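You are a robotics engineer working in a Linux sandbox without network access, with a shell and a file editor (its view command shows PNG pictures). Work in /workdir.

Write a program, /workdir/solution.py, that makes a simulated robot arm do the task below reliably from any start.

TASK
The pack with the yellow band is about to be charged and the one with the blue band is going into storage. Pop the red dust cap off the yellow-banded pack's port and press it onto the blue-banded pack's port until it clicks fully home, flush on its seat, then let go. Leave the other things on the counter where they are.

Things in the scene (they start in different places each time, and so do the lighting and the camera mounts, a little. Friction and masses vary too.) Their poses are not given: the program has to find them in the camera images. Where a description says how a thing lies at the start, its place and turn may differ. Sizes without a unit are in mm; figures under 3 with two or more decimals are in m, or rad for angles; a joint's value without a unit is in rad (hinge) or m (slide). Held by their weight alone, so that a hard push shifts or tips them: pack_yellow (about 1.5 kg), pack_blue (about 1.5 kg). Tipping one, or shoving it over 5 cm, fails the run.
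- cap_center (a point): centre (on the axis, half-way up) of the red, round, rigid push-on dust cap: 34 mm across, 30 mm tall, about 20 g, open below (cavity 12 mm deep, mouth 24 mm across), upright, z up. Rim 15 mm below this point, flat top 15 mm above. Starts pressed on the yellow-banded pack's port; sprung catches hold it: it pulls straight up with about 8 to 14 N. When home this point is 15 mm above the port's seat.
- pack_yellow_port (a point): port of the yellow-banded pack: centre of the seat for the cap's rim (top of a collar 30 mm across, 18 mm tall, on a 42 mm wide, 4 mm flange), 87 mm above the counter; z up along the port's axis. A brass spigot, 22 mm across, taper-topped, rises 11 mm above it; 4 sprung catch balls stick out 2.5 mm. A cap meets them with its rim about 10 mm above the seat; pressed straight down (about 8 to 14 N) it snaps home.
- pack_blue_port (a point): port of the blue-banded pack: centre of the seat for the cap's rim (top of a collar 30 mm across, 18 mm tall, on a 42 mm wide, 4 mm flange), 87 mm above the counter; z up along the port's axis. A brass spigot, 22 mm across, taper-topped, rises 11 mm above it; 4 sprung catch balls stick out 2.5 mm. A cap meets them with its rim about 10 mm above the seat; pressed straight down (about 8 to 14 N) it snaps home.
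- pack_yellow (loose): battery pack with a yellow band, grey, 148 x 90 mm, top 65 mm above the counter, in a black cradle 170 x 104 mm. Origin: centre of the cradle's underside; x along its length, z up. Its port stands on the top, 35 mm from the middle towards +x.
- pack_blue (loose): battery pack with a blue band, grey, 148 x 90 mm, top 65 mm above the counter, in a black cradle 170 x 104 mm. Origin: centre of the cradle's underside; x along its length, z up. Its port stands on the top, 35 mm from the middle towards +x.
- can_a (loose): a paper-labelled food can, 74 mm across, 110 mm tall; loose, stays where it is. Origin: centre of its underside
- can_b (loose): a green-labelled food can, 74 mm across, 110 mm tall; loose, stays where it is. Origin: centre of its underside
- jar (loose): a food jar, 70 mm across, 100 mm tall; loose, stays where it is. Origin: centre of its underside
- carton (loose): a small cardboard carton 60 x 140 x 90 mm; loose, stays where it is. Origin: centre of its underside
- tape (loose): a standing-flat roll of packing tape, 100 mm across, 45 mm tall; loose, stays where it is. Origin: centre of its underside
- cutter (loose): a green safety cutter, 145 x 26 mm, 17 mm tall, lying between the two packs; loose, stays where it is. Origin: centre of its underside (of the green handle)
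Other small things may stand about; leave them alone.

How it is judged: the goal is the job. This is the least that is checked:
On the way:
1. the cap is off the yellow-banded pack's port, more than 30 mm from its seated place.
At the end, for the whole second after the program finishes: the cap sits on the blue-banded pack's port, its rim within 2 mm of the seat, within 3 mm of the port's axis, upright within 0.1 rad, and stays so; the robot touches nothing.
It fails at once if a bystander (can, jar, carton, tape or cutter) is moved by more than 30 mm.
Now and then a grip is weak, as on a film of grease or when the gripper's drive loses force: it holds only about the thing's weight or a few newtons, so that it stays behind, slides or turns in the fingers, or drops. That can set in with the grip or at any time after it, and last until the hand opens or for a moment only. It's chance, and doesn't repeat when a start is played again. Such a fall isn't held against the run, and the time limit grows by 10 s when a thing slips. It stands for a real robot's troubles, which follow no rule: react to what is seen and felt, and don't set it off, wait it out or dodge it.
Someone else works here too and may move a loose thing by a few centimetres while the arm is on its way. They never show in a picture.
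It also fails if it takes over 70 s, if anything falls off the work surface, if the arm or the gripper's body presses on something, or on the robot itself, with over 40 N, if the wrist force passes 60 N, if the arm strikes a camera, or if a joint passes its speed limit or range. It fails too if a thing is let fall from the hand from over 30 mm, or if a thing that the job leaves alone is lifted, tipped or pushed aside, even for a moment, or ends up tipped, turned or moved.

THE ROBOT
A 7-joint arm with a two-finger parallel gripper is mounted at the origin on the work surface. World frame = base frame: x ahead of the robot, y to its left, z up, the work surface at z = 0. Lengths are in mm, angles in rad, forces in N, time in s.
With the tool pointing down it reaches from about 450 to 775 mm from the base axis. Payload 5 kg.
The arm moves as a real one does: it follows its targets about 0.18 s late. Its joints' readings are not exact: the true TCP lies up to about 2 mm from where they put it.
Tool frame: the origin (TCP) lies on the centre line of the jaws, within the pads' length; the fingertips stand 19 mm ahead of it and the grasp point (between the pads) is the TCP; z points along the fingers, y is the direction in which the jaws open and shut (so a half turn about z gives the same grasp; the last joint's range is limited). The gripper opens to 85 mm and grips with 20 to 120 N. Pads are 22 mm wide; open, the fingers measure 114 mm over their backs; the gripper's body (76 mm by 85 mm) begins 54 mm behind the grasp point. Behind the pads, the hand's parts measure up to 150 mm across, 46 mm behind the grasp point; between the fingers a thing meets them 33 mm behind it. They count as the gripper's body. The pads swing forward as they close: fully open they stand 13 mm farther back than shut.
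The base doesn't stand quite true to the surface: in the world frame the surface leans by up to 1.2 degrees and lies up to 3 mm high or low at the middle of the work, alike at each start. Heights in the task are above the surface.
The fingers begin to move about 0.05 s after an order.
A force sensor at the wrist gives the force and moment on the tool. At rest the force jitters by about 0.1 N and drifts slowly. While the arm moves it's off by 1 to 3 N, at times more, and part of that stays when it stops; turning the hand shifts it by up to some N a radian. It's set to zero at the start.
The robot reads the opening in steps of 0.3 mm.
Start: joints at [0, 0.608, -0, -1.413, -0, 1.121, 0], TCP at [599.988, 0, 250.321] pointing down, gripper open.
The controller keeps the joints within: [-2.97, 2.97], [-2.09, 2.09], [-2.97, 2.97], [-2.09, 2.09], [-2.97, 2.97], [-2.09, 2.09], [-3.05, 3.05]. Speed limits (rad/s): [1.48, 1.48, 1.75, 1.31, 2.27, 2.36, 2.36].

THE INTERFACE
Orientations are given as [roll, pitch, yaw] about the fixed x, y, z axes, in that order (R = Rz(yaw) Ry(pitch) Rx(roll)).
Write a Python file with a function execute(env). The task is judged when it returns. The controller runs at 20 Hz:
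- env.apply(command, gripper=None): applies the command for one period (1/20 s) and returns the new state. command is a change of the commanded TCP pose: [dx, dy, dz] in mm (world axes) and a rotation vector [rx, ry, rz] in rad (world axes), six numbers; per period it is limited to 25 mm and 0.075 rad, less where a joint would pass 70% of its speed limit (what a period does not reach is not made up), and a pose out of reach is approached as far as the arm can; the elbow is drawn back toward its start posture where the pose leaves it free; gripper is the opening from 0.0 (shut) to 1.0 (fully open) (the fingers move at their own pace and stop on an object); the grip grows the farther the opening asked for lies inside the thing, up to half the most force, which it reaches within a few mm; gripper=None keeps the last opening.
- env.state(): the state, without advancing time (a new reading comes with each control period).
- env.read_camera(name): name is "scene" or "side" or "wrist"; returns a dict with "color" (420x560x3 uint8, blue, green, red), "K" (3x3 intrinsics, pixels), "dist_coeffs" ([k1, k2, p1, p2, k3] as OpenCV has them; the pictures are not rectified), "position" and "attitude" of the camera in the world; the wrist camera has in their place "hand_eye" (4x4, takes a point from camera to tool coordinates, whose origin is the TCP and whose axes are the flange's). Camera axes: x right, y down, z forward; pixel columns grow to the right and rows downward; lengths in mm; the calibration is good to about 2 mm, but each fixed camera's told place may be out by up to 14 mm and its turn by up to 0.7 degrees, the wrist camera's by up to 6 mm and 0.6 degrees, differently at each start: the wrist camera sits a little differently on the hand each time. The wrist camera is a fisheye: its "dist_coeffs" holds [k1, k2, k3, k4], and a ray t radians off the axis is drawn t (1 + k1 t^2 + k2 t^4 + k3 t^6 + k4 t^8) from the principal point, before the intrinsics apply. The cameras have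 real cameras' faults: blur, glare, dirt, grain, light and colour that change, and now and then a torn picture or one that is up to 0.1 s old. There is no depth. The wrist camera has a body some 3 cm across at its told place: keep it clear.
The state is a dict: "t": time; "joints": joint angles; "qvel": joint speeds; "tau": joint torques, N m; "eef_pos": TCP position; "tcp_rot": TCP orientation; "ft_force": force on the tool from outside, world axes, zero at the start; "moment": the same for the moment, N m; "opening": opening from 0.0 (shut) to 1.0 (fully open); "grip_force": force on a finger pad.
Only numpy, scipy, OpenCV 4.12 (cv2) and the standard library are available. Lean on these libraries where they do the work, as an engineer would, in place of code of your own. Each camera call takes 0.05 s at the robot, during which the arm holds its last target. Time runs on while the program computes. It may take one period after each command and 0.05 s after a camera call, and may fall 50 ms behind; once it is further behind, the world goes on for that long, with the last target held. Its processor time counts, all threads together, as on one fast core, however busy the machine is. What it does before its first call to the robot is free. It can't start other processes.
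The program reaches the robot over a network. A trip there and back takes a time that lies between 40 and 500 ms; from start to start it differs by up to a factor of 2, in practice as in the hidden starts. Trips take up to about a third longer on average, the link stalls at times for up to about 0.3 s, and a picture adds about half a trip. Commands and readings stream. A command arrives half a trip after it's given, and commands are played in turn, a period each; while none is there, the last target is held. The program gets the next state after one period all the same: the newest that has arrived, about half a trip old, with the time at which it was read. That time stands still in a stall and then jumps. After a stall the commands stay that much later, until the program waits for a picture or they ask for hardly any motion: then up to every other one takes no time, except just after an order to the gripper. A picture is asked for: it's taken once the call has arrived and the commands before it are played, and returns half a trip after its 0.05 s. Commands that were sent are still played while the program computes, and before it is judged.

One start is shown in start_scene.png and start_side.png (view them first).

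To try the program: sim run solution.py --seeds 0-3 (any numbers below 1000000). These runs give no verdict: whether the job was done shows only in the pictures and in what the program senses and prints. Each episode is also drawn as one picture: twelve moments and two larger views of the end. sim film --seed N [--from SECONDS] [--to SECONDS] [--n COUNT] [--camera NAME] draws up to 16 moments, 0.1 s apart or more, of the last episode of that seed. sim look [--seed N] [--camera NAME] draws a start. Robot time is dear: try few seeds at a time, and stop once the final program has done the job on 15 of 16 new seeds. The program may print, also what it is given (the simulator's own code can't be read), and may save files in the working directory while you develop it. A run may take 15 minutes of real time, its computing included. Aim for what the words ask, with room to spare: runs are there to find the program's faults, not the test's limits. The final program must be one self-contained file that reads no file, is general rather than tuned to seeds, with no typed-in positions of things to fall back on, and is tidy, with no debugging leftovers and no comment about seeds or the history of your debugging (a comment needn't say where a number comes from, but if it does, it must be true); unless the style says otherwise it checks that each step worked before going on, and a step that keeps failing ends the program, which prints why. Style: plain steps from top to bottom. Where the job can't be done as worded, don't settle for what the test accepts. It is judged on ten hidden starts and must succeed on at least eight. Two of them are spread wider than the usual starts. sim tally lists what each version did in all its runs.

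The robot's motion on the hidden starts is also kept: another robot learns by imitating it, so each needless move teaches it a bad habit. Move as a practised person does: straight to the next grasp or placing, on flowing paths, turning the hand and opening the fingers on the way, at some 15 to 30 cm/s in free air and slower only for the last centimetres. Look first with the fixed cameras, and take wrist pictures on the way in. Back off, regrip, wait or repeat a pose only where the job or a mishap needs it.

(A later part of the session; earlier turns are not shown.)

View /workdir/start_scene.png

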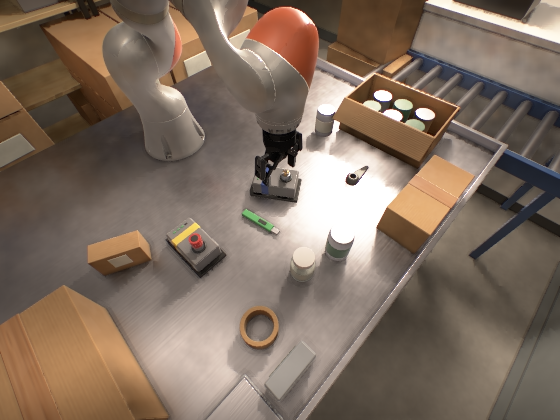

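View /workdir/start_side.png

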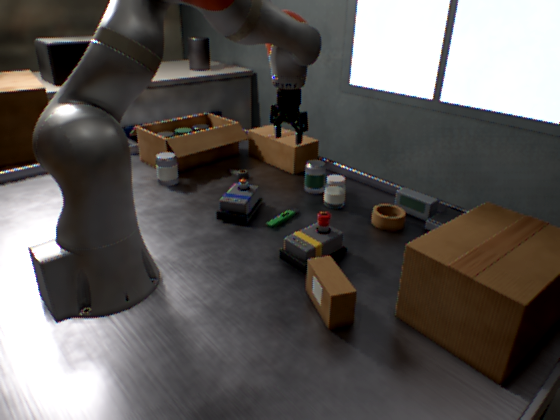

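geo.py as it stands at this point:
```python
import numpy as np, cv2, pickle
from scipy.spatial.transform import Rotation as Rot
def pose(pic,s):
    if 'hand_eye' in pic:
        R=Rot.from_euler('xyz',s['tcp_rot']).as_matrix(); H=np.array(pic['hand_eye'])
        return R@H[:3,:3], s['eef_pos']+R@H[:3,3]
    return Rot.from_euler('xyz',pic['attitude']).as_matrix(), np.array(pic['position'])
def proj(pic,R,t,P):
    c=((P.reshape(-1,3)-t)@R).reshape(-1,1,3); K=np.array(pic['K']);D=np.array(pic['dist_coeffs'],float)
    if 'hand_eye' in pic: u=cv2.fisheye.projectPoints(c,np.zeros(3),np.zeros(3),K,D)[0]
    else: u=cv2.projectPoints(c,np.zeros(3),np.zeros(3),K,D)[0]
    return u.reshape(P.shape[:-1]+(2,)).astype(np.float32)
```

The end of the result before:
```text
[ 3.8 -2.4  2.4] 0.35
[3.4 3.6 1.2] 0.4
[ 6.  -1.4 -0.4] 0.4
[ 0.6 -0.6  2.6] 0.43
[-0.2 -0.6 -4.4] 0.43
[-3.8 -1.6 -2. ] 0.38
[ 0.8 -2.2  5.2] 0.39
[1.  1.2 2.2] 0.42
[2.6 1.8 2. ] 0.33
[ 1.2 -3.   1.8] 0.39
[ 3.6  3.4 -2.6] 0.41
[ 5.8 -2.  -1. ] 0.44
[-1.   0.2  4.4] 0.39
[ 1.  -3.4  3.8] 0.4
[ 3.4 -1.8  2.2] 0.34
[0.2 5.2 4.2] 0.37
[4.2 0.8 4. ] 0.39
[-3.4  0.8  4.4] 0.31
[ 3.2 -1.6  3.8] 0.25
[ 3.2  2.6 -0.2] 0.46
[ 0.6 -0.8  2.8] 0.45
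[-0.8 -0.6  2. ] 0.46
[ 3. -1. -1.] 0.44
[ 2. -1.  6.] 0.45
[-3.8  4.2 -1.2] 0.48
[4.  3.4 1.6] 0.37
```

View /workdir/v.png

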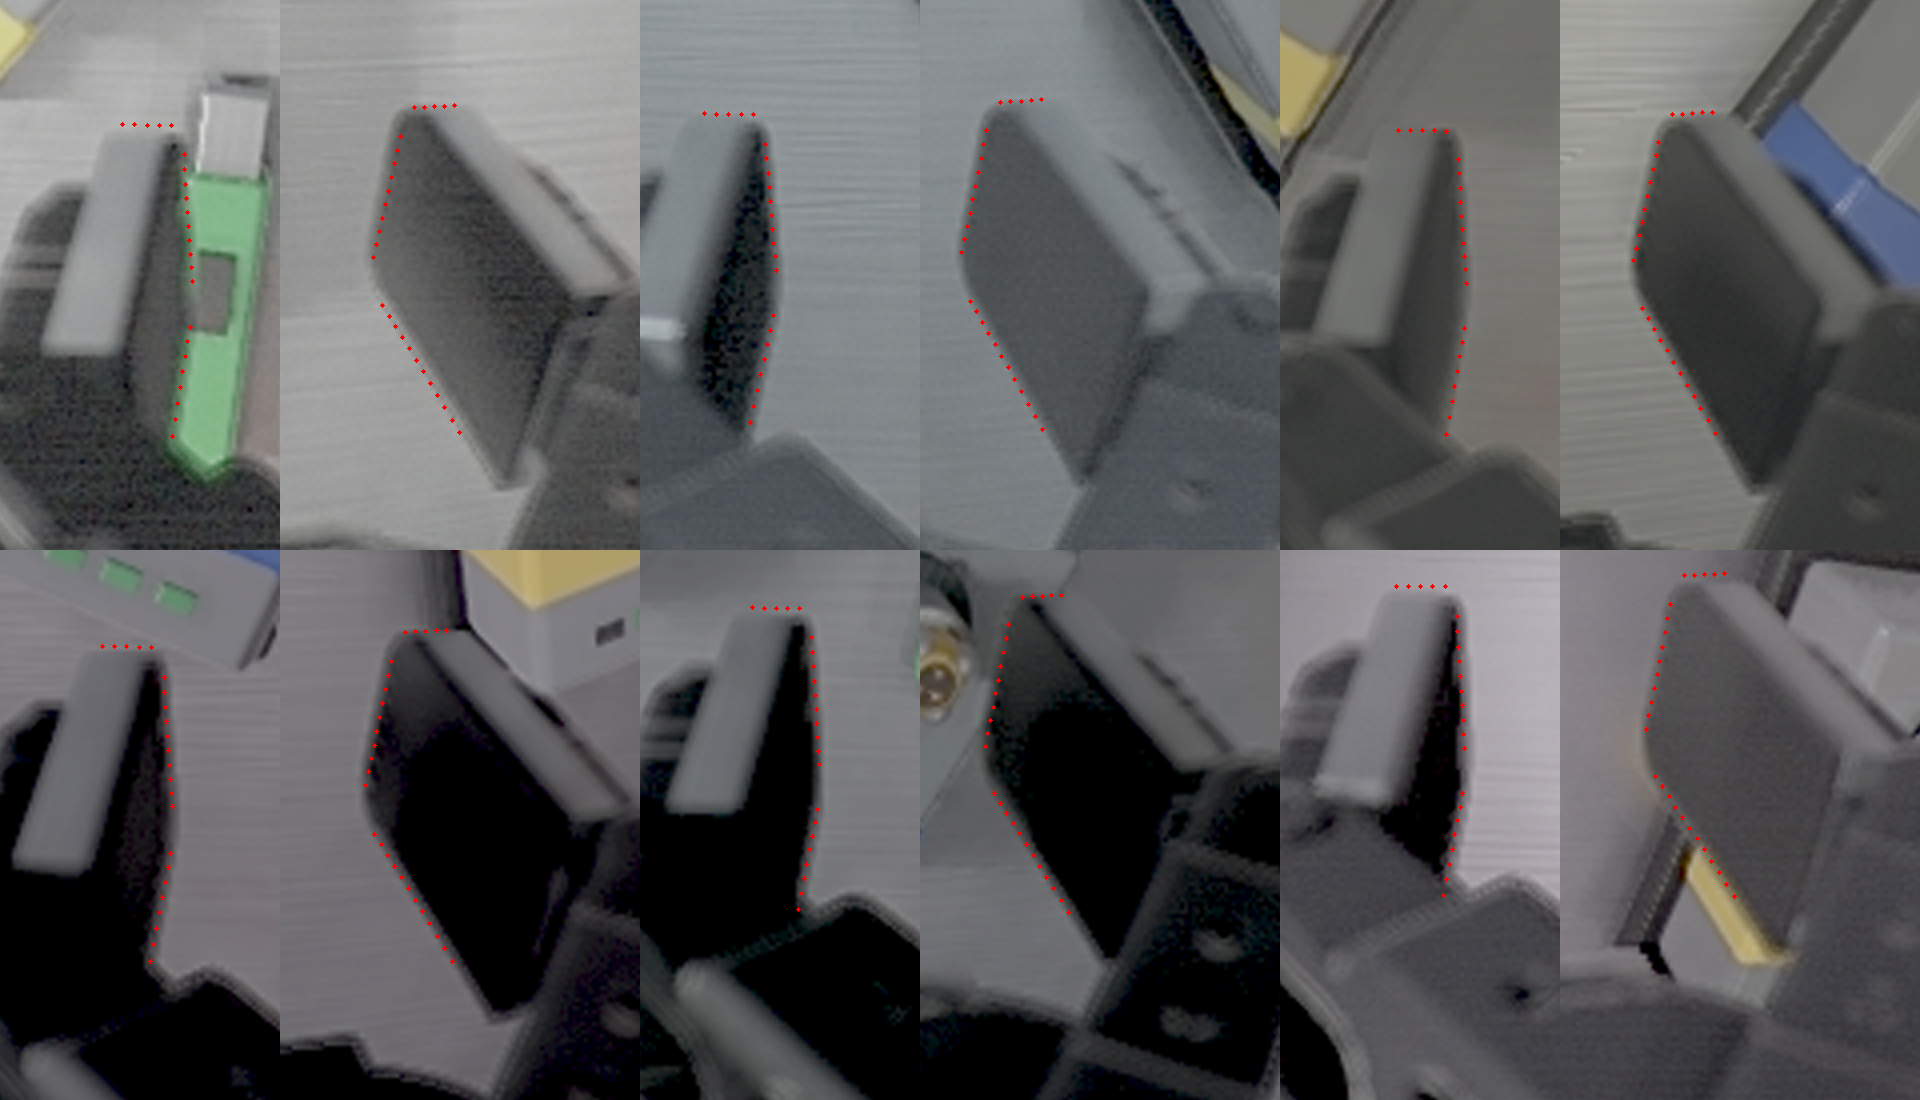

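```bash
cd /workdir; cat > probe2.py <<'E'
import numpy as np, pickle, time, os
def execute(env):
    log=[];pics=[]
    s=env.state(); cmd=s['eef_pos'].copy()
    def step(p,g=None):
        nonlocal cmd
        s=env.apply(list(p-cmd)+[0,0,0],g); cmd=np.array(p,float); log.append((cmd.copy(),s)); return s
    def go(p,T,g=None):
        a=cmd.copy();n=int(T*20)
        for i in range(1,n+1):
            u=i/n; step(a+(np.array(p)-a)*(3*u*u-2*u**3),g)
    def pic(tag,wait=8):
        for i in range(wait): step(cmd)
        s0=env.state();p=env.read_camera('wrist'); pics.append((tag,p,env.state())); print(tag,s0['t'],env.state()['t'],(env.state()['eef_pos']-cmd).round(2))
    pic('start',0)
    cap=np.array([607.,97,0]); port=np.array([506.,-48,0])
    go(cap+[-30,0,170],1.2,.75); pic('cap0',0); 
    for i in range(10): step(cmd)
    pic('cap')
    go(cap+[0,0,150],.6); pic('cap2')
    go(port+[-30,0,170],1.3,.4); pic('port')
    go(port+[-30,0,145],.6); pic('port2')
    go(port+[0,0,170],.6); pic('port3')
    pickle.dump((log,pics),open('data/p2.pkl','wb'))
E
sim run probe2.py --seeds 0; python3 -c "
from geo import *
log,pics=pickle.load(open('data/p2.pkl','rb'))
for c,s in log[:50]: print(round(s['t'],3),c.round(1),s['eef_pos'].round(1),s['ft_force'].round(1),round(s['opening'],3))
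im=[p['color'] for t,p,s in pics[1:]]
cv2.imwrite('v.png',np.vstack([np.hstack(im[i*3:i*3+3]) for i in range(2)]))
cv2.imwrite('v2.png',np.hstack([cv2.resize(im[i][100:320,200:420],None,fx=4,fy=4,interpolation=cv2.INTER_CUBIC) for i in (1,3)]))
"
```

View /workdir/v.png

View /workdir/v2.png

```text
seed 0: ran (10.87 s)
  peaks (forces smoothed over 0.04 s; joint_speed as a share of its limit): {'wrist_N': 1.08, 'joint_speed': 0.38}
  printed:
    start 0.0 0.25 [-0.  0. -0.]
    cap0 1.4417 1.8333 [ 0.43 -1.87  1.54]
    cap 2.7417 3.1583 [-0. -0. -0.]
    cap2 4.175 4.6167 [-0.03  0.    0.01]
    port 6.2917 6.7 [ 0.03  0.03 -0.01]
    port2 7.6917 8.0667 [-0.   -0.01  0.04]
    port3 9.0417 9.45 [-0.03 -0.01 -0.03]
seed 0 drawn, picture: /workdir/pics/film_3_0.png
1 run
0.267 [5.999e+02 5.000e-01 2.499e+02] [600.    0.  250.3] [-0.  -0.1 -0. ] 0.999
0.342 [599.5   1.9 248.7] [600.   -0.  250.3] [-0.1  0.   0.1] 0.999
0.392 [599.    4.2 246.9] [600.    0.  250.3] [ 0.  0. -0.] 0.999
0.442 [598.3   7.2 244.4] [600.    0.  250.3] [-0.2 -0.   0. ] 0.999
0.5 [597.4  10.9 241.3] [600.   -0.  250.3] [-0.  -0.1 -0. ] 0.999
0.55 [596.4  15.2 237.8] [600.    0.  250.3] [ 0.  -0.2 -0.2] 0.983
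0.617 [595.3  19.9 233.8] [5.999e+02 3.000e-01 2.501e+02] [ 0.  -0.4  0.2] 0.885
0.65 [594.   25.1 229.5] [599.9   0.6 249.8] [ 0.1 -0.1  0.6] 0.832
0.7 [592.7  30.7 224.9] [599.6   1.6 249. ] [-0.6 -0.5  0.2] 0.759
0.775 [591.3  36.5 220.1] [599.    4.2 246.8] [-0.9 -0.3  0.8] 0.75
0.817 [589.9  42.5 215.2] [598.5   6.3 245. ] [-0.9 -0.5  0.8] 0.75
0.867 [588.5  48.5 210.2] [597.9   9.3 242.6] [-0.2 -1.  -0.1] 0.75
0.892 [587.1  54.5 205.2] [597.5  11.  241.2] [-0.3 -0.9 -0.6] 0.75
0.942 [585.6  60.5 200.2] [596.6  14.8 238.1] [-0.4 -1.5 -0.2] 0.75
0.975 [584.3  66.3 195.4] [596.   17.6 235.7] [-0.9 -0.6 -0. ] 0.75
1.025 [583.   71.9 190.8] [594.9  22.3 231.9] [1.6 0.4 0.2] 0.75
1.125 [581.7  77.1 186.5] [592.5  32.7 223.2] [-0.1  0.4  0.1] 0.75
1.167 [580.6  81.8 182.6] [591.4  37.4 219.3] [ 0.2 -0.2 -0.4] 0.75
1.225 [579.6  86.1 179. ] [589.8  44.2 213.7] [ 0.3 -0.1 -0.1] 0.75
1.275 [578.7  89.8 175.9] [588.4  50.  208.9] [-0.7 -0.   0.2] 0.75
1.3 [578.   92.8 173.5] [587.7  52.9 206.5] [-1.3 -0.1 -0.3] 0.75
1.35 [577.5  95.1 171.6] [586.3  58.7 201.7] [-0.6  0.7 -1.5] 0.75
1.392 [577.1  96.5 170.4] [585.2  63.5 197.8] [-0.2  1.2 -0.8] 0.75
1.442 [577.  97. 170.] [583.9  68.9 193.2] [ 0.1 -0.7 -0.4] 0.75
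1.908 [577.  97. 170.] [577.2  96.1 170.7] [ 0.1  0.1 -0.5] 0.75
1.975 [577.  97. 170.] [577.1  96.6 170.4] [ 0.1  0.2 -0.3] 0.75
2.025 [577.  97. 170.] [577.1  96.7 170.2] [ 0.1  0.6 -0.5] 0.75
2.075 [577.  97. 170.] [577.   96.8 170.1] [ 0.1  0.3 -0.6] 0.75
2.1 [577.  97. 170.] [577.   96.9 170.1] [-0.   0.3 -0.5] 0.75
2.133 [577.  97. 170.] [577.   96.9 170.1] [ 0.   0.4 -0.6] 0.75
2.208 [577.  97. 170.] [577.  97. 170.] [-0.3  0.5 -0.5] 0.75
2.258 [577.  97. 170.] [577.  97. 170.] [-0.   0.4 -0.6] 0.75
2.317 [577.  97. 170.] [577.  97. 170.] [-0.1  0.5 -0.6] 0.75
2.358 [577.  97. 170.] [577.  97. 170.] [-0.1  0.6 -0.7] 0.75
2.408 [577.  97. 170.] [577.  97. 170.] [-0.   0.4 -0.7] 0.75
2.475 [577.  97. 170.] [577.  97. 170.] [-0.1  0.3 -0.8] 0.75
2.5 [577.  97. 170.] [577.  97. 170.] [-0.1  0.4 -0.5] 0.75
2.533 [577.  97. 170.] [577.  97. 170.] [-0.3  0.4 -0.5] 0.75
2.617 [577.  97. 170.] [577.  97. 170.] [-0.   0.4 -0.7] 0.75
2.658 [577.  97. 170.] [577.  97. 170.] [-0.   0.4 -0.6] 0.75
2.692 [577.  97. 170.] [577.  97. 170.] [ 0.   0.4 -0.7] 0.75
2.742 [577.  97. 170.] [577.  97. 170.] [-0.1  0.3 -0.7] 0.75
3.208 [577.6  97.  169.6] [577.  97. 170.] [-0.1  0.3 -0.8] 0.75
3.283 [579.2  97.  168.5] [577.  97. 170.] [-0.2  0.3 -0.6] 0.75
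3.308 [581.7  97.  166.9] [577.  97. 170.] [ 0.   0.3 -0.7] 0.75
3.342 [584.8  97.  164.8] [577.  97. 170.] [-0.   0.3 -0.5] 0.75
3.433 [588.3  97.  162.5] [577.  97. 170.] [-0.   0.3 -0.6] 0.75
3.5 [592.  97. 160.] [577.  97. 170.] [-0.1  0.5 -0.5] 0.75
3.55 [595.7  97.  157.5] [577.2  97.  169.9] [-0.3  0.2 -0.4] 0.75
3.558 [599.2  97.  155.2] [577.2  97.  169.8] [-0.4  0.  -0.4] 0.75
```

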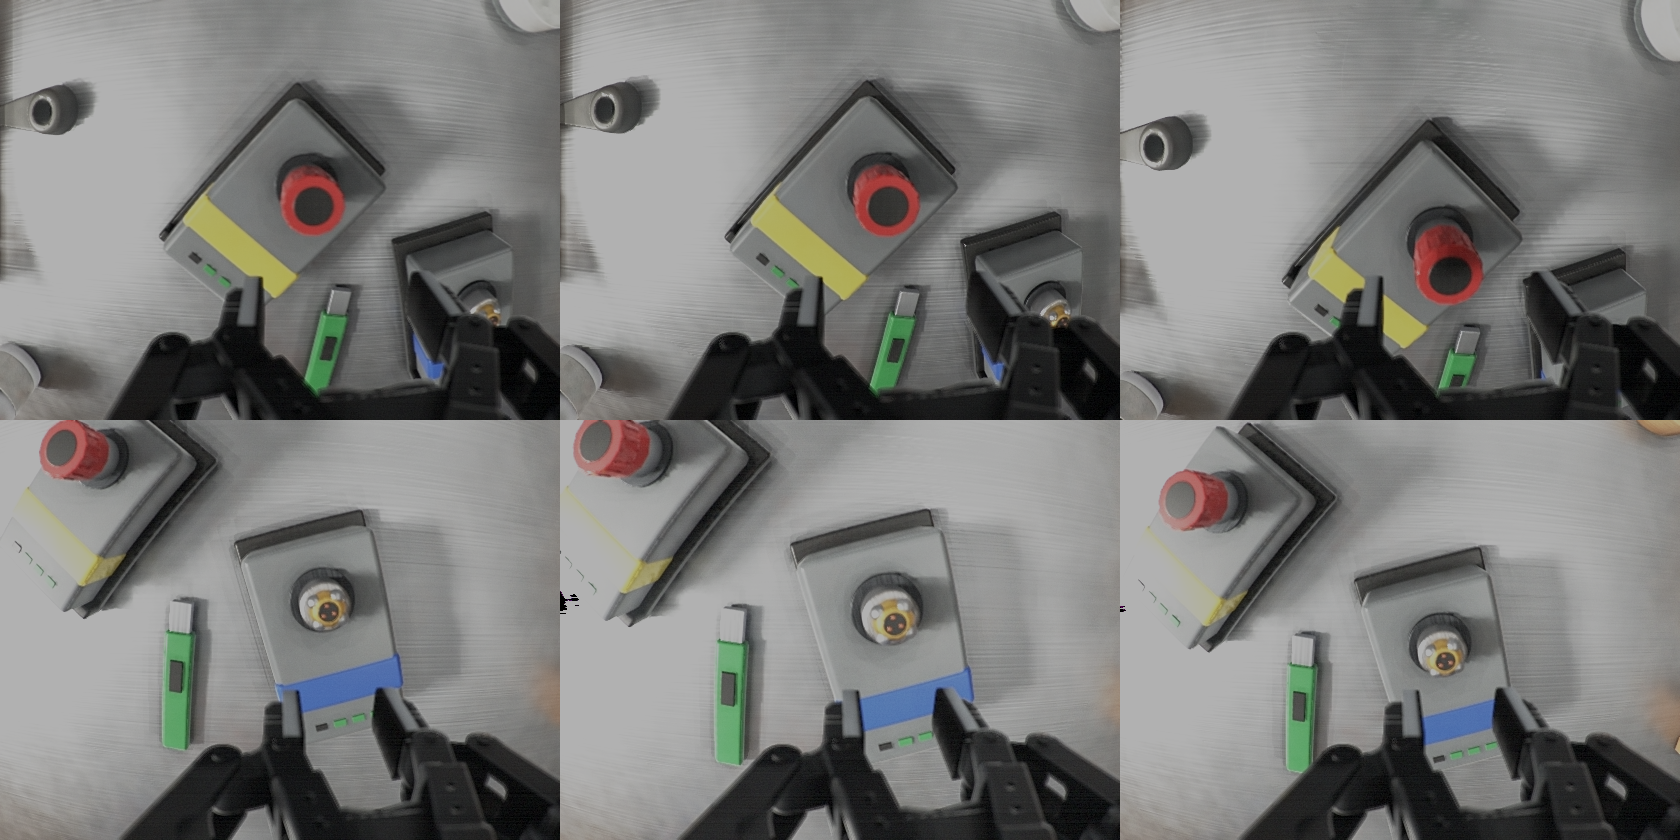

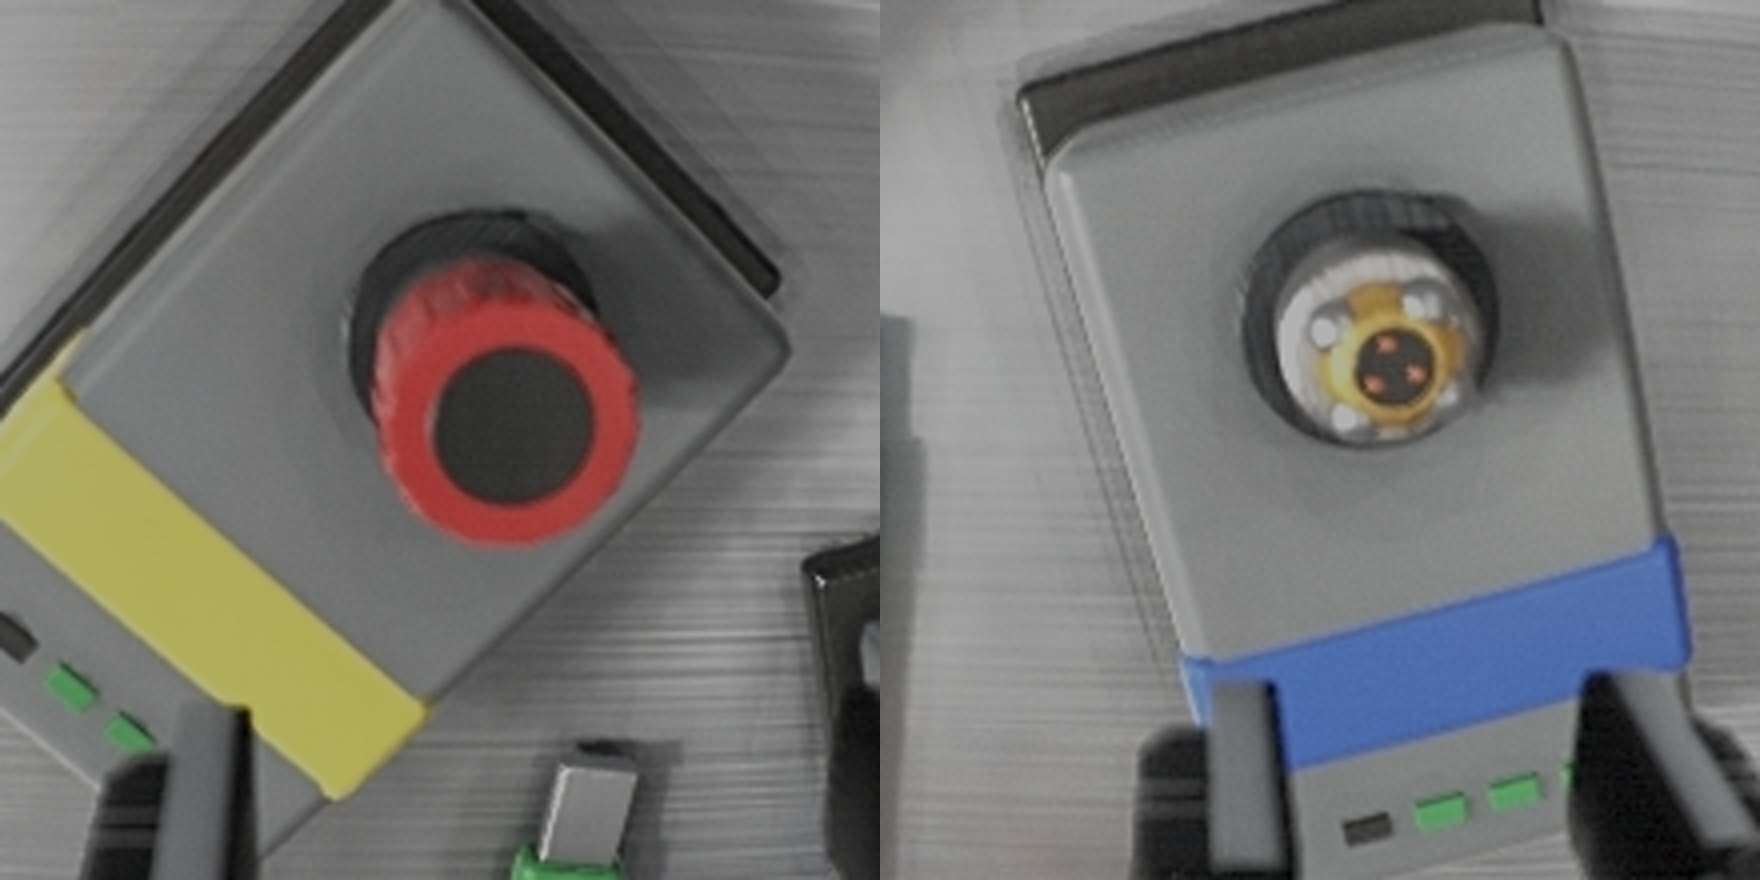

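```bash
cd /workdir; cat > a_vision.py <<'E'
"""Move the red dust cap from the yellow-banded pack's port onto the blue-banded pack's port.

The fixed cameras find the packs roughly. The wrist camera, its mount corrected from the
fingers it sees, measures the cap and the port on the way in. The wrist force guides the
press. Units: mm, N, s, rad.
"""
import cv2
import numpy as np
from scipy.interpolate import BSpline
from scipy.optimize import least_squares
from scipy.spatial.transform import Rotation

cv2.setNumThreads(1)

UP = np.array([0.0, 0.0, 1.0])
PERIOD = 0.05

# Shapes. Port heights count from its seat, cap heights from its centre.
CAP_RADIUS, CAP_HALF, CAP_DISC_RADIUS, CAP_MOUTH_RADIUS = 17.0, 15.0, 11.0, 12.0
PACK_TOP, SEAT_HEIGHT, SPIGOT_TOP = 65.0, 87.0, 11.0
INSERT_RADIUS, COLLAR_RADIUS, FLANGE_RADIUS = 6.0, 15.0, 21.0
BAND_SIZE, BAND_TO_PORT = (22.0, 90.0), 72.0
STROKE, PAD_HALF_WIDTH, OPEN_TIP = 85.0, 11.0, 6.0
RED, BRASS, YELLOW, BLUE = (0, 10), (35, 15), (54, 11), (224, 16)  # hue and its spread, degrees


class Failure(Exception):
    """A step that cannot be completed."""


# ---------------------------------------------------------------- pictures

class View:
    """One colour-balanced picture and the pose of the camera that took it."""

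    def __init__(self, picture, rotation, position):
        self.K = np.array(picture["K"], float)
        self.distortion = np.array(picture["dist_coeffs"], float)
        self.fisheye = "hand_eye" in picture
        self.rotation, self.position = rotation, np.array(position, float)
        image = picture["color"].astype(np.float32)
        counter = image[100:300:4, 140:420:4].reshape(-1, 3)
        counter = counter[(counter.min(axis=1) > 15) & (counter.max(axis=1) < 245)]
        tint = np.median(counter / counter.mean(axis=1, keepdims=True), axis=0)
        self.image = cv2.GaussianBlur(image / tint, (0, 0), 0.8)
        self.grey = self.image.mean(axis=2) / (np.median(counter) + 10)

    def project(self, points):
        """Pixels of world points in a wrist picture."""
        rays = (points - self.position) @ self.rotation
        flat = (rays[:, :2] / rays[:, 2:]).reshape(-1, 1, 2)
        return cv2.fisheye.distortPoints(flat, self.K, self.distortion)[:, 0]

    def from_above(self, image, corner, shape, step):
        """The level plane through corner as a map: rows run along x, columns along y."""
        to_ray = self.rotation.T @ np.column_stack([[0, step, 0], [step, 0, 0], corner - self.position])
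        lens = cv2.fisheye if self.fisheye else cv2
        maps = lens.initUndistortRectifyMap(self.K, self.distortion, np.linalg.inv(to_ray), np.eye(3),
                                            shape[::-1], cv2.CV_32FC1)
        return cv2.remap(image, *maps, cv2.INTER_LINEAR)


def colourness(image, colour):
    """How strongly each pixel shows the colour, 0 to 1."""
    hue, saturation, value = cv2.split(cv2.cvtColor(image, cv2.COLOR_BGR2HSV))
    off = (hue - colour[0] + 180) % 360 - 180
    return saturation * value / (value + 20) * np.exp(-0.5 * (off / colour[1]) ** 2)


def blobs(strength, radius):
    """Response to round patches of about this radius in pixels."""
    return cv2.GaussianBlur(strength, (0, 0), 0.6 * radius) - cv2.GaussianBlur(strength, (0, 0), 2.0 * radius)


# ---------------------------------------------------------------- rough search

MAP_CORNER, MAP_SHAPE, MAP_STEP = np.array([250.0, -520.0, 0.0]), (160, 260), 4.0


def map_point(cell, height):
    return MAP_CORNER + [cell[0] * MAP_STEP, cell[1] * MAP_STEP, height]


def colour_map(view, colour, height):
    flat = view.from_above(view.image, MAP_CORNER + height * UP, MAP_SHAPE, MAP_STEP)
    return np.minimum(colourness(flat, colour) / 0.35, 1.0)


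def find_pack(views, band_colour, port_colour, port_height):
    """Rough seat of the port that has a band of this colour lying across the pack beside it."""
    best_score, best_seat = 0.0, None
    along_x, along_y = np.mgrid[-15:16, -15:16] * MAP_STEP
    for view, trust in views:
        band = colour_map(view, band_colour, PACK_TOP)
        port = blobs(colour_map(view, port_colour, port_height), 12 / MAP_STEP).clip(0, 0.4)
        port = cv2.dilate(port, np.ones((3, 3)))
        for yaw in np.arange(0, np.pi, np.pi / 18):
            axis = np.array([np.cos(yaw), np.sin(yaw)])
            along = abs(along_x * axis[0] + along_y * axis[1])
            across = abs(along_y * axis[0] - along_x * axis[1])
            bar = (along < BAND_SIZE[0] / 2) & (across < BAND_SIZE[1] / 2)
            rim = (along < BAND_SIZE[0] * 1.4) & (across < BAND_SIZE[1] * 0.65) & ~bar
            response = cv2.filter2D(band, -1, bar / bar.sum() - rim / rim.sum()).clip(0)
            for side in (axis, -axis):
                shift = np.round(side * BAND_TO_PORT / MAP_STEP).astype(int)
                score = trust * np.roll(response, shift, axis=(0, 1)) * (port + 0.1)
                if score.max() > best_score:
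                    best_score = score.max()
                    best_seat = map_point(np.unravel_index(score.argmax(), MAP_SHAPE), SEAT_HEIGHT)
    return best_seat, best_score


# ---------------------------------------------------------------- outline fitting

def ring(radius, *heights):
    angle = np.linspace(0, 2 * np.pi, 48, endpoint=False)
    return np.vstack([np.column_stack([radius * np.cos(angle), radius * np.sin(angle), np.full(48, z)])
                      for z in heights])


def outline(view, body, turn, origin, count=60):
    """Points (in the body's frame), pixels and outward normals along a convex body's outline."""
    pixels = view.project(turn.apply(body) + origin)
    loop = cv2.convexHull(pixels.astype(np.float32), returnPoints=False)[:, 0]
    loop = np.append(loop, loop[0])
    length = np.append(0, np.cumsum(np.linalg.norm(np.diff(pixels[loop], axis=0), axis=1)))
    at = np.linspace(0, length[-1], count, endpoint=False)
    points = np.column_stack([np.interp(at, length, column) for column in body[loop].T])
    pixels = view.project(turn.apply(points) + origin)
    tangent = np.roll(pixels, -1, axis=0) - np.roll(pixels, 1, axis=0)
    normal = tangent[:, ::-1] * [1, -1] / np.linalg.norm(tangent, axis=1, keepdims=True)
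    return points, pixels, normal


def rise(image, pixels, normal):
    """How much the image rises across an outline, from inside to outside."""
    outside, inside = [cv2.remap(image, (pixels + side * normal).astype(np.float32), None, cv2.INTER_LINEAR,
                                 borderMode=cv2.BORDER_REPLICATE) for side in (1.0, -1.0)]
    return outside - inside


def fit_outlines(view, parts, turn, origin, freedom, reaches=(8, 4, 2, 1.5)):
    """Fit a rigid thing's pose to the edges in a wrist picture.

    parts: (convex body, image that rises across its outline, test for the points in sight).
    freedom: how far the pose may be from the guess, along and about the world axes.
    Returns the turn, the origin and, for each part, the share of its outline lying on an edge.
    """
    def pose(x):
        return Rotation.from_rotvec(x[3:] * freedom[3:]) * turn, origin + x[:3] * freedom[:3]

    def misfit(x):
        new_turn, new_origin = pose(x)
        return ((view.project(new_turn.apply(points) + new_origin) - edges) * normals).sum(axis=1)

    freedom, x = np.array(freedom, float), np.zeros(6)
    for reach in reaches:
        offsets = np.arange(-reach, reach + 0.1, 0.25)
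        found = []
        for index, (body, image, in_sight) in enumerate(parts):
            points, pixels, normal = outline(view, body, *pose(x))
            slope = rise(image, pixels[:, None] + offsets[:, None] * normal[:, None], normal[:, None])
            edge = pixels + offsets[slope.argmax(axis=1), None] * normal
            weight = (slope.max(axis=1) / 0.1).clip(0, 1)
            found.append(np.column_stack([points, edge, normal, weight, np.full(len(edge), index)])[in_sight(points)])
        points, edges, normals, weights, owner = np.split(np.vstack(found), [3, 5, 7, 8], axis=1)
        weights, owner = weights[:, 0], owner[:, 0]
        x = least_squares(lambda x: np.append(weights * misfit(x), 0.5 * x), x,
                          loss="cauchy", f_scale=reach / 3, max_nfev=6).x
    on_edge = (abs(misfit(x)) < 1.0) & (weights > 0.4)
    return *pose(x), [on_edge[owner == index].mean() for index in range(len(parts))]


def everywhere(points):
    return np.ones(len(points), bool)


def best_shift(view, parts, turn, origin, shifts):
    """The origin, out of origin + shifts, at which the outlines lie best on edges."""
    score = np.zeros(len(shifts))
    for body, image, in_sight in parts:
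        points, _, normal = outline(view, body, turn, origin, count=36)
        keep = in_sight(points)
        moved = (turn.apply(points[keep]) + origin)[None] + shifts[:, None]
        pixels = view.project(moved.reshape(-1, 3)).reshape(len(shifts), -1, 2)
        score += rise(cv2.GaussianBlur(image, (0, 0), 1.0), pixels, normal[keep]).clip(-0.1, 0.1).mean(axis=1)
    return origin + shifts[score.argmax()]


def grid(*axes):
    return np.stack(np.meshgrid(*axes), axis=-1).reshape(-1, 3)


def correct_mount(picture):
    """The wrist camera's hand-eye transform, shifted until the open pads appear where they are."""
    hand_eye = np.array(picture["hand_eye"], float)
    view = View(picture, hand_eye[:3, :3], hand_eye[:3, 3])

    def against_counter(points):
        at_tip = points[:, 2] > OPEN_TIP - 0.01
        far_edge = (points[:, 0] < 0.01 - PAD_HALF_WIDTH) & (points[:, 2] > OPEN_TIP - 28)
        return (at_tip | far_edge) & (abs(points[:, 1]) < STROKE / 2 + 5.5)

    pads = [(grid([-PAD_HALF_WIDTH, PAD_HALF_WIDTH], [side * STROKE / 2, side * (STROKE / 2 + 7)],
                  [OPEN_TIP, OPEN_TIP - 37]), view.grey, against_counter) for side in (-1, 1)]
    span = np.arange(-7.0, 7.1, 1.0)
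    origin = best_shift(view, pads, Rotation.identity(), np.zeros(3), grid(span, span, span[::2]))
    _, origin, support = fit_outlines(view, pads, Rotation.identity(), origin, [3, 3, 3, 0, 0, 0], (4, 2, 1.5))
    hand_eye[:3, 3] -= origin
    return hand_eye, support
E
cat > t1.py <<'E'
from a_vision import *
import pickle,time
ds=[pickle.load(open('data/start%02d.pkl'%k,'rb')) for k in (0,1)]
d=ds[0]
sets=[{n:x[n] for n in('scene','side','wrist')} for x in ds]+[{n:dict(d[n],color=cv2.imread('looks/%s_%d.png'%(n,s))) for n in('scene','side','wrist')} for s in range(2,26)]
H0=np.array(d['wrist']['hand_eye']);Rt=Rotation.from_euler('xyz',d['s']['tcp_rot']).as_matrix()
sh=[];out=[]
for i,p in enumerate(sets):
    t=time.process_time();H,sup=correct_mount(p['wrist']);t1=time.process_time()-t
    sh.append(H[:3,3]-H0[:3,3])
    vs=[View(p['wrist'],Rt@H[:3,:3],d['s']['eef_pos']+Rt@H[:3,3])]+[View(p[n],Rotation.from_euler('xyz',p[n]['attitude']).as_matrix(),p[n]['position']) for n in('scene','side')]
    t=time.process_time()
    r=[[find_pack([(v,1)],*a) for v in vs] for a in((YELLOW,RED,108),(BLUE,BRASS,93))]
    print(i,sh[-1].round(1),np.round(sup,2),'%.2f %.2f'%(t1,time.process_time()-t),' || '.join(' '.join('(%4d %4d %.2f)'%(q[0][0],q[0][1],q[1]) if q[0] is not None else '-' for q in rr) for rr in r))
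print(np.mean(sh,0),np.std(sh,0),np.linalg.norm(sh,axis=1).round(1))
E
python3 t1.py
```

```text
0 [ 3.2 -2.8  3. ] [0.48 0.6 ] 0.04 0.46 ( 610   92 0.42) ( 598  100 0.39) ( 590   72 0.39) || ( 514  -40 0.42) ( 498  -44 0.38) ( 498  -76 0.18)
1 [3.3 3.4 0.9] [0.8  0.68] 0.04 0.45 ( 574 -220 0.35) ( 586 -224 0.40) ( 554 -236 0.22) || ( 590  224 0.40) ( 594  224 0.29) ( 434  252 0.13)
2 [ 5.9 -1.4 -1. ] [0.84 0.76] 0.03 0.46 ( 606  104 0.43) ( 578  132 0.40) ( 566   76 0.38) || ( 514 -280 0.35) ( 494 -256 0.38) ( 498 -288 0.37)
3 [ 0.6 -0.8  1.4] [0.72 0.8 ] 0.04 0.45 ( 614 -192 0.42) ( 594 -180 0.42) ( 598 -224 0.38) || ( 630   48 0.43) ( 610   64 0.35) ( 594   -4 0.21)
4 [-0.2 -0.8 -4.5] [0.72 0.68] 0.03 0.47 ( 602  116 0.43) ( 610  104 0.39) ( 598   88 0.36) || ( 526  -96 0.41) ( 526 -116 0.38) ( 398  -44 0.31)
5 [-2.7 -2.  -3.2] [0.76 0.67] 0.04 0.48 ( 474 -228 0.18) ( 450 -252 0.41) ( 450 -296 0.16) || ( 614  196 0.42) ( 586  204 0.37) ( 434  200 0.16)
6 [ 0.8 -2.6  4.3] [0.77 0.72] 0.03 0.45 ( 666  244 0.42) ( 654  236 0.26) ( 634  188 0.38) || ( 566 -108 0.39) ( 566 -124 0.22) ( 538 -148 0.35)
7 [0.7 0.8 2.4] [1.  0.6] 0.04 0.45 ( 594 -100 0.43) ( 574  -92 0.40) ( 610 -120 0.40) || ( 606  236 0.18) ( 566  280 0.25) ( 610  232 0.27)
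8 [2.8 1.6 0.7] [0.88 0.8 ] 0.03 0.45 ( 686  136 0.41) ( 706  144 0.32) ( 638   84 0.34) || ( 618 -144 0.43) ( 622 -140 0.40) ( 574 -200 0.22)
9 [ 1.2 -3.1  0.9] [0.76 0.8 ] 0.04 0.46 ( 658 -204 0.31) ( 654 -240 0.41) ( 622 -252 0.28) || ( 682  136 0.39) ( 658  128 0.36) ( 674   28 0.11)
10 [ 4.1  3.1 -3.9] [0.84 0.84] 0.03 0.49 ( 542  124 0.41) ( 498  136 0.26) ( 510   88 0.37) || ( 598 -236 0.42) ( 570 -240 0.40) ( 550 -276 0.34)
11 [ 6.3 -2.3 -2.2] [0.85 0.68] 0.05 0.49 ( 638  196 0.44) ( 642  208 0.39) ( 638  144 0.29) || ( 338 -108 0.07) ( 418 -236 0.34) ( 430 -276 0.25)
12 [-0.9 -0.1  3.1] [0.84 0.8 ] 0.04 0.49 ( 634 -108 0.41) ( 622 -104 0.39) ( 346  232 0.08) || ( 582  260 0.40) ( 578  280 0.29) ( 390  216 0.34)
13 [ 1.4 -3.7  2.9] [0.85 0.84] 0.05 0.49 ( 454 -108 0.34) ( 454 -116 0.40) ( 414 -176 0.08) || ( 674  204 0.39) ( 682  200 0.33) ( 630  148 0.15)
14 [ 3.3 -2.1  0.9] [0.76 0.56] 0.03 0.53 ( 506  -68 0.33) ( 474  -76 0.38) ( 474 -112 0.21) || ( 566  220 0.40) ( 530  224 0.29) ( 778   60 0.09)
15 [-0.2  4.8  2.7] [0.75 0.76] 0.04 0.53 ( 502  236 0.26) ( 486  232 0.11) ( 446  140 0.38) || ( 478 -304 0.09) ( 458 -184 0.37) ( 306   36 0.09)
16 [4.1 0.5 2.9] [0.8 0.8] 0.04 0.51 ( 630 -200 0.42) ( 606 -224 0.39) ( 626 -244 0.25) || ( 694  160 0.31) ( 670  176 0.25) ( 710   48 0.16)
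17 [-2.8  0.5  3.5] [0.56 0.84] 0.04 0.52 ( 402   96 0.03) ( 498   76 0.08) ( 486   60 0.38) || ( 514 -140 0.12) ( 518 -160 0.36) ( 514 -168 0.31)
18 [ 4.7 -1.5  3.8] [0.84 0.6 ] 0.04 0.52 ( 602 -140 0.42) ( 594 -136 0.42) ( 582 -164 0.34) || ( 510  144 0.27) ( 502  156 0.14) ( 346  424 0.10)
19 [ 3.2  2.5 -0.8] [0.88 0.84] 0.03 0.35 ( 570 -148 0.27) ( 550 -172 0.41) ( 534 -232 0.35) || ( 474  244 0.18) ( 862  340 0.02) ( 466  180 0.14)
20 [ 0.8 -0.9  1.9] [0.72 0.6 ] 0.02 0.38 ( 286  372 0.01) ( 470 -256 0.41) ( 486 -284 0.37) || ( 606  104 0.40) ( 570  100 0.30) ( 594   64 0.18)
21 [-0.8 -0.8  0.9] [0.76 0.8 ] 0.03 0.35 ( 586  244 0.34) ( 542  248 0.06) ( 526  168 0.37) || ( 622 -256 0.22) ( 626 -268 0.26) ( 558 -360 0.20)
22 [ 3.  -1.5 -1.2] [0.72 0.56] 0.02 0.40 ( 694  -88 0.42) ( 686  -96 0.30) ( 646 -152 0.34) || ( 502  208 0.28) ( 498  220 0.01) ( 454  140 0.21)
23 [ 2.3 -1.2  4.7] [0.88 0.84] 0.03 0.34 ( 650  236 0.11) ( 694  244 0.34) ( 690  232 0.37) || ( 502 -164 0.09) ( 506 -152 0.40) ( 534 -180 0.26)
24 [-3.9  4.  -2.9] [0.68 0.83] 0.02 0.42 ( 662 -176 0.43) ( 642 -188 0.42) ( 666 -196 0.37) || ( 654  228 0.06) ( 646  232 0.22) ( 678  252 0.18)
25 [3.4 3.  1.3] [0.84 0.56] 0.05 0.40 ( 574  100 0.34) ( 578  120 0.34) ( 366    0 0.07) || ( 486 -272 0.10) ( 454 -260 0.39) ( 458 -304 0.16)
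[ 1.68122868 -0.12828134  0.8737685 ] [2.55753868 2.32680745 2.5503529 ] [5.2 4.8 6.1 1.7 4.5 4.6 5.  2.7 3.3 3.5 6.4 7.  3.2 4.9 4.1 5.5 5.1 4.5
 6.3 4.2 2.3 1.5 3.5 5.4 6.3 4.8]
```

```bash
cd /workdir; cat > t2.py <<'E'
from a_vision import *
import pickle,time
log,pics=pickle.load(open('data/p2.pkl','rb'))
H,sup=correct_mount(pics[0][1]);print(H[:3,3],sup)
I=Rotation.identity()
def V(p,s):
    R=Rotation.from_euler('xyz',s['tcp_rot']).as_matrix();return View(p,R@H[:3,:3],s['eef_pos']+R@H[:3,3])
a=np.arange(-12,12.1,1)
def circ(name,r,z,guess,chan,tags):
    vs=[];E=[]
    for t,p,s in pics:
        if t not in tags: continue
        v=V(p,s); im=chan(v)
        parts=[(ring(r,0),im,everywhere)]
        o=best_shift(v,parts,I,np.array([*guess,z]),grid(a,a,[0]))
        _,o,su=fit_outlines(v,parts,I,o,[5,5,10,0,0,0],(3,2,1.5))
        print(name,t,o.round(1),np.round(su,2)); d=o-v.position
        vs.append((v.position,d/np.linalg.norm(d),np.linalg.norm(d)))
    A=sum(np.eye(3)-np.outer(d,d) for p,d,l in vs);b=sum((np.eye(3)-np.outer(d,d))@p for p,d,l in vs)
    X=np.linalg.solve(A,b);print(' tri',X.round(1),'radius',[round(r*np.linalg.norm(X-p)/l,2) for p,d,l in vs],[np.linalg.norm(np.cross(X-p,d)).round(2) for p,d,l in vs])
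def red(v):
    b,g,r=cv2.split(v.image);return (r-g)/(np.percentile(r-g,99.7))
circ('disc',11,117,(607,97),red,['start','cap','cap2','port','port2','port3'])
circ('top',17,117,(607,97),lambda v:-red(v),['start','cap','cap2','port','port2','port3'])
circ('insert',6,98,(506,-48),lambda v:v.grey,['start','port','port2','port3'])
circ('flange',21,67,(506,-48),lambda v:v.grey,['start','port','port2','port3'])
E
python3 t2.py
```

```text
[  79.78339151  -25.69815658 -119.19910381] [np.float64(0.56), np.float64(0.6)]
disc start [599.9 101.  102.3] [1.]
disc cap [600.3  96.9 105.3] [1.]
disc cap2 [600.1  97.  106.3] [1.]
disc port [605.7 103.7 100. ] [1.]
disc port2 [606.7 105.2  99.4] [0.9]
disc port3 [604.4 104.7  99.6] [0.93]
 tri [602.8  97.5 110.6] radius [np.float64(10.64), np.float64(10.67), np.float64(10.7), np.float64(10.41), np.float64(10.28), np.float64(10.36)] [np.float64(1.12), np.float64(0.82), np.float64(0.42), np.float64(0.74), np.float64(0.94), np.float64(0.55)]
top start [601.6  99.5 106.6] [0.97]
top cap [601.3  97.6 107.3] [0.93]
top cap2 [602.5  97.8 109.7] [0.77]
top port [603.   97.3 108. ] [0.83]
top port2 [603.7  96.5 108.4] [0.52]
top port3 [603.2  97.7 107.6] [0.87]
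 tri [602.7  97.5 108.8] radius [np.float64(16.83), np.float64(16.84), np.float64(17.07), np.float64(16.95), np.float64(17.0), np.float64(16.91)] [np.float64(1.41), np.float64(0.94), np.float64(0.64), np.float64(0.68), np.float64(1.43), np.float64(0.64)]
insert start [501.7 -48.4  89.3] [1.]
insert port [502.6 -50.6  86.2] [0.98]
insert port2 [502.6 -50.7  86.3] [1.]
insert port3 [502.6 -49.8  88.3] [1.]
 tri [504.1 -49.1  92.3] radius [np.float64(5.94), np.float64(5.82), np.float64(5.8), np.float64(5.88)] [np.float64(1.6), np.float64(0.66), np.float64(0.76), np.float64(0.22)]
flange start [509.4 -45.   71.4] [0.7]
flange port [504.8 -49.3  67.2] [0.78]
flange port2 [505.5 -49.1  67.6] [0.58]
flange port3 [505.5 -48.7  64.8] [0.63]
 tri [503.  -49.5  58.9] radius [np.float64(21.88), np.float64(21.77), np.float64(21.93), np.float64(21.56)] [np.float64(1.63), np.float64(0.79), np.float64(0.87), np.float64(0.43)]
```

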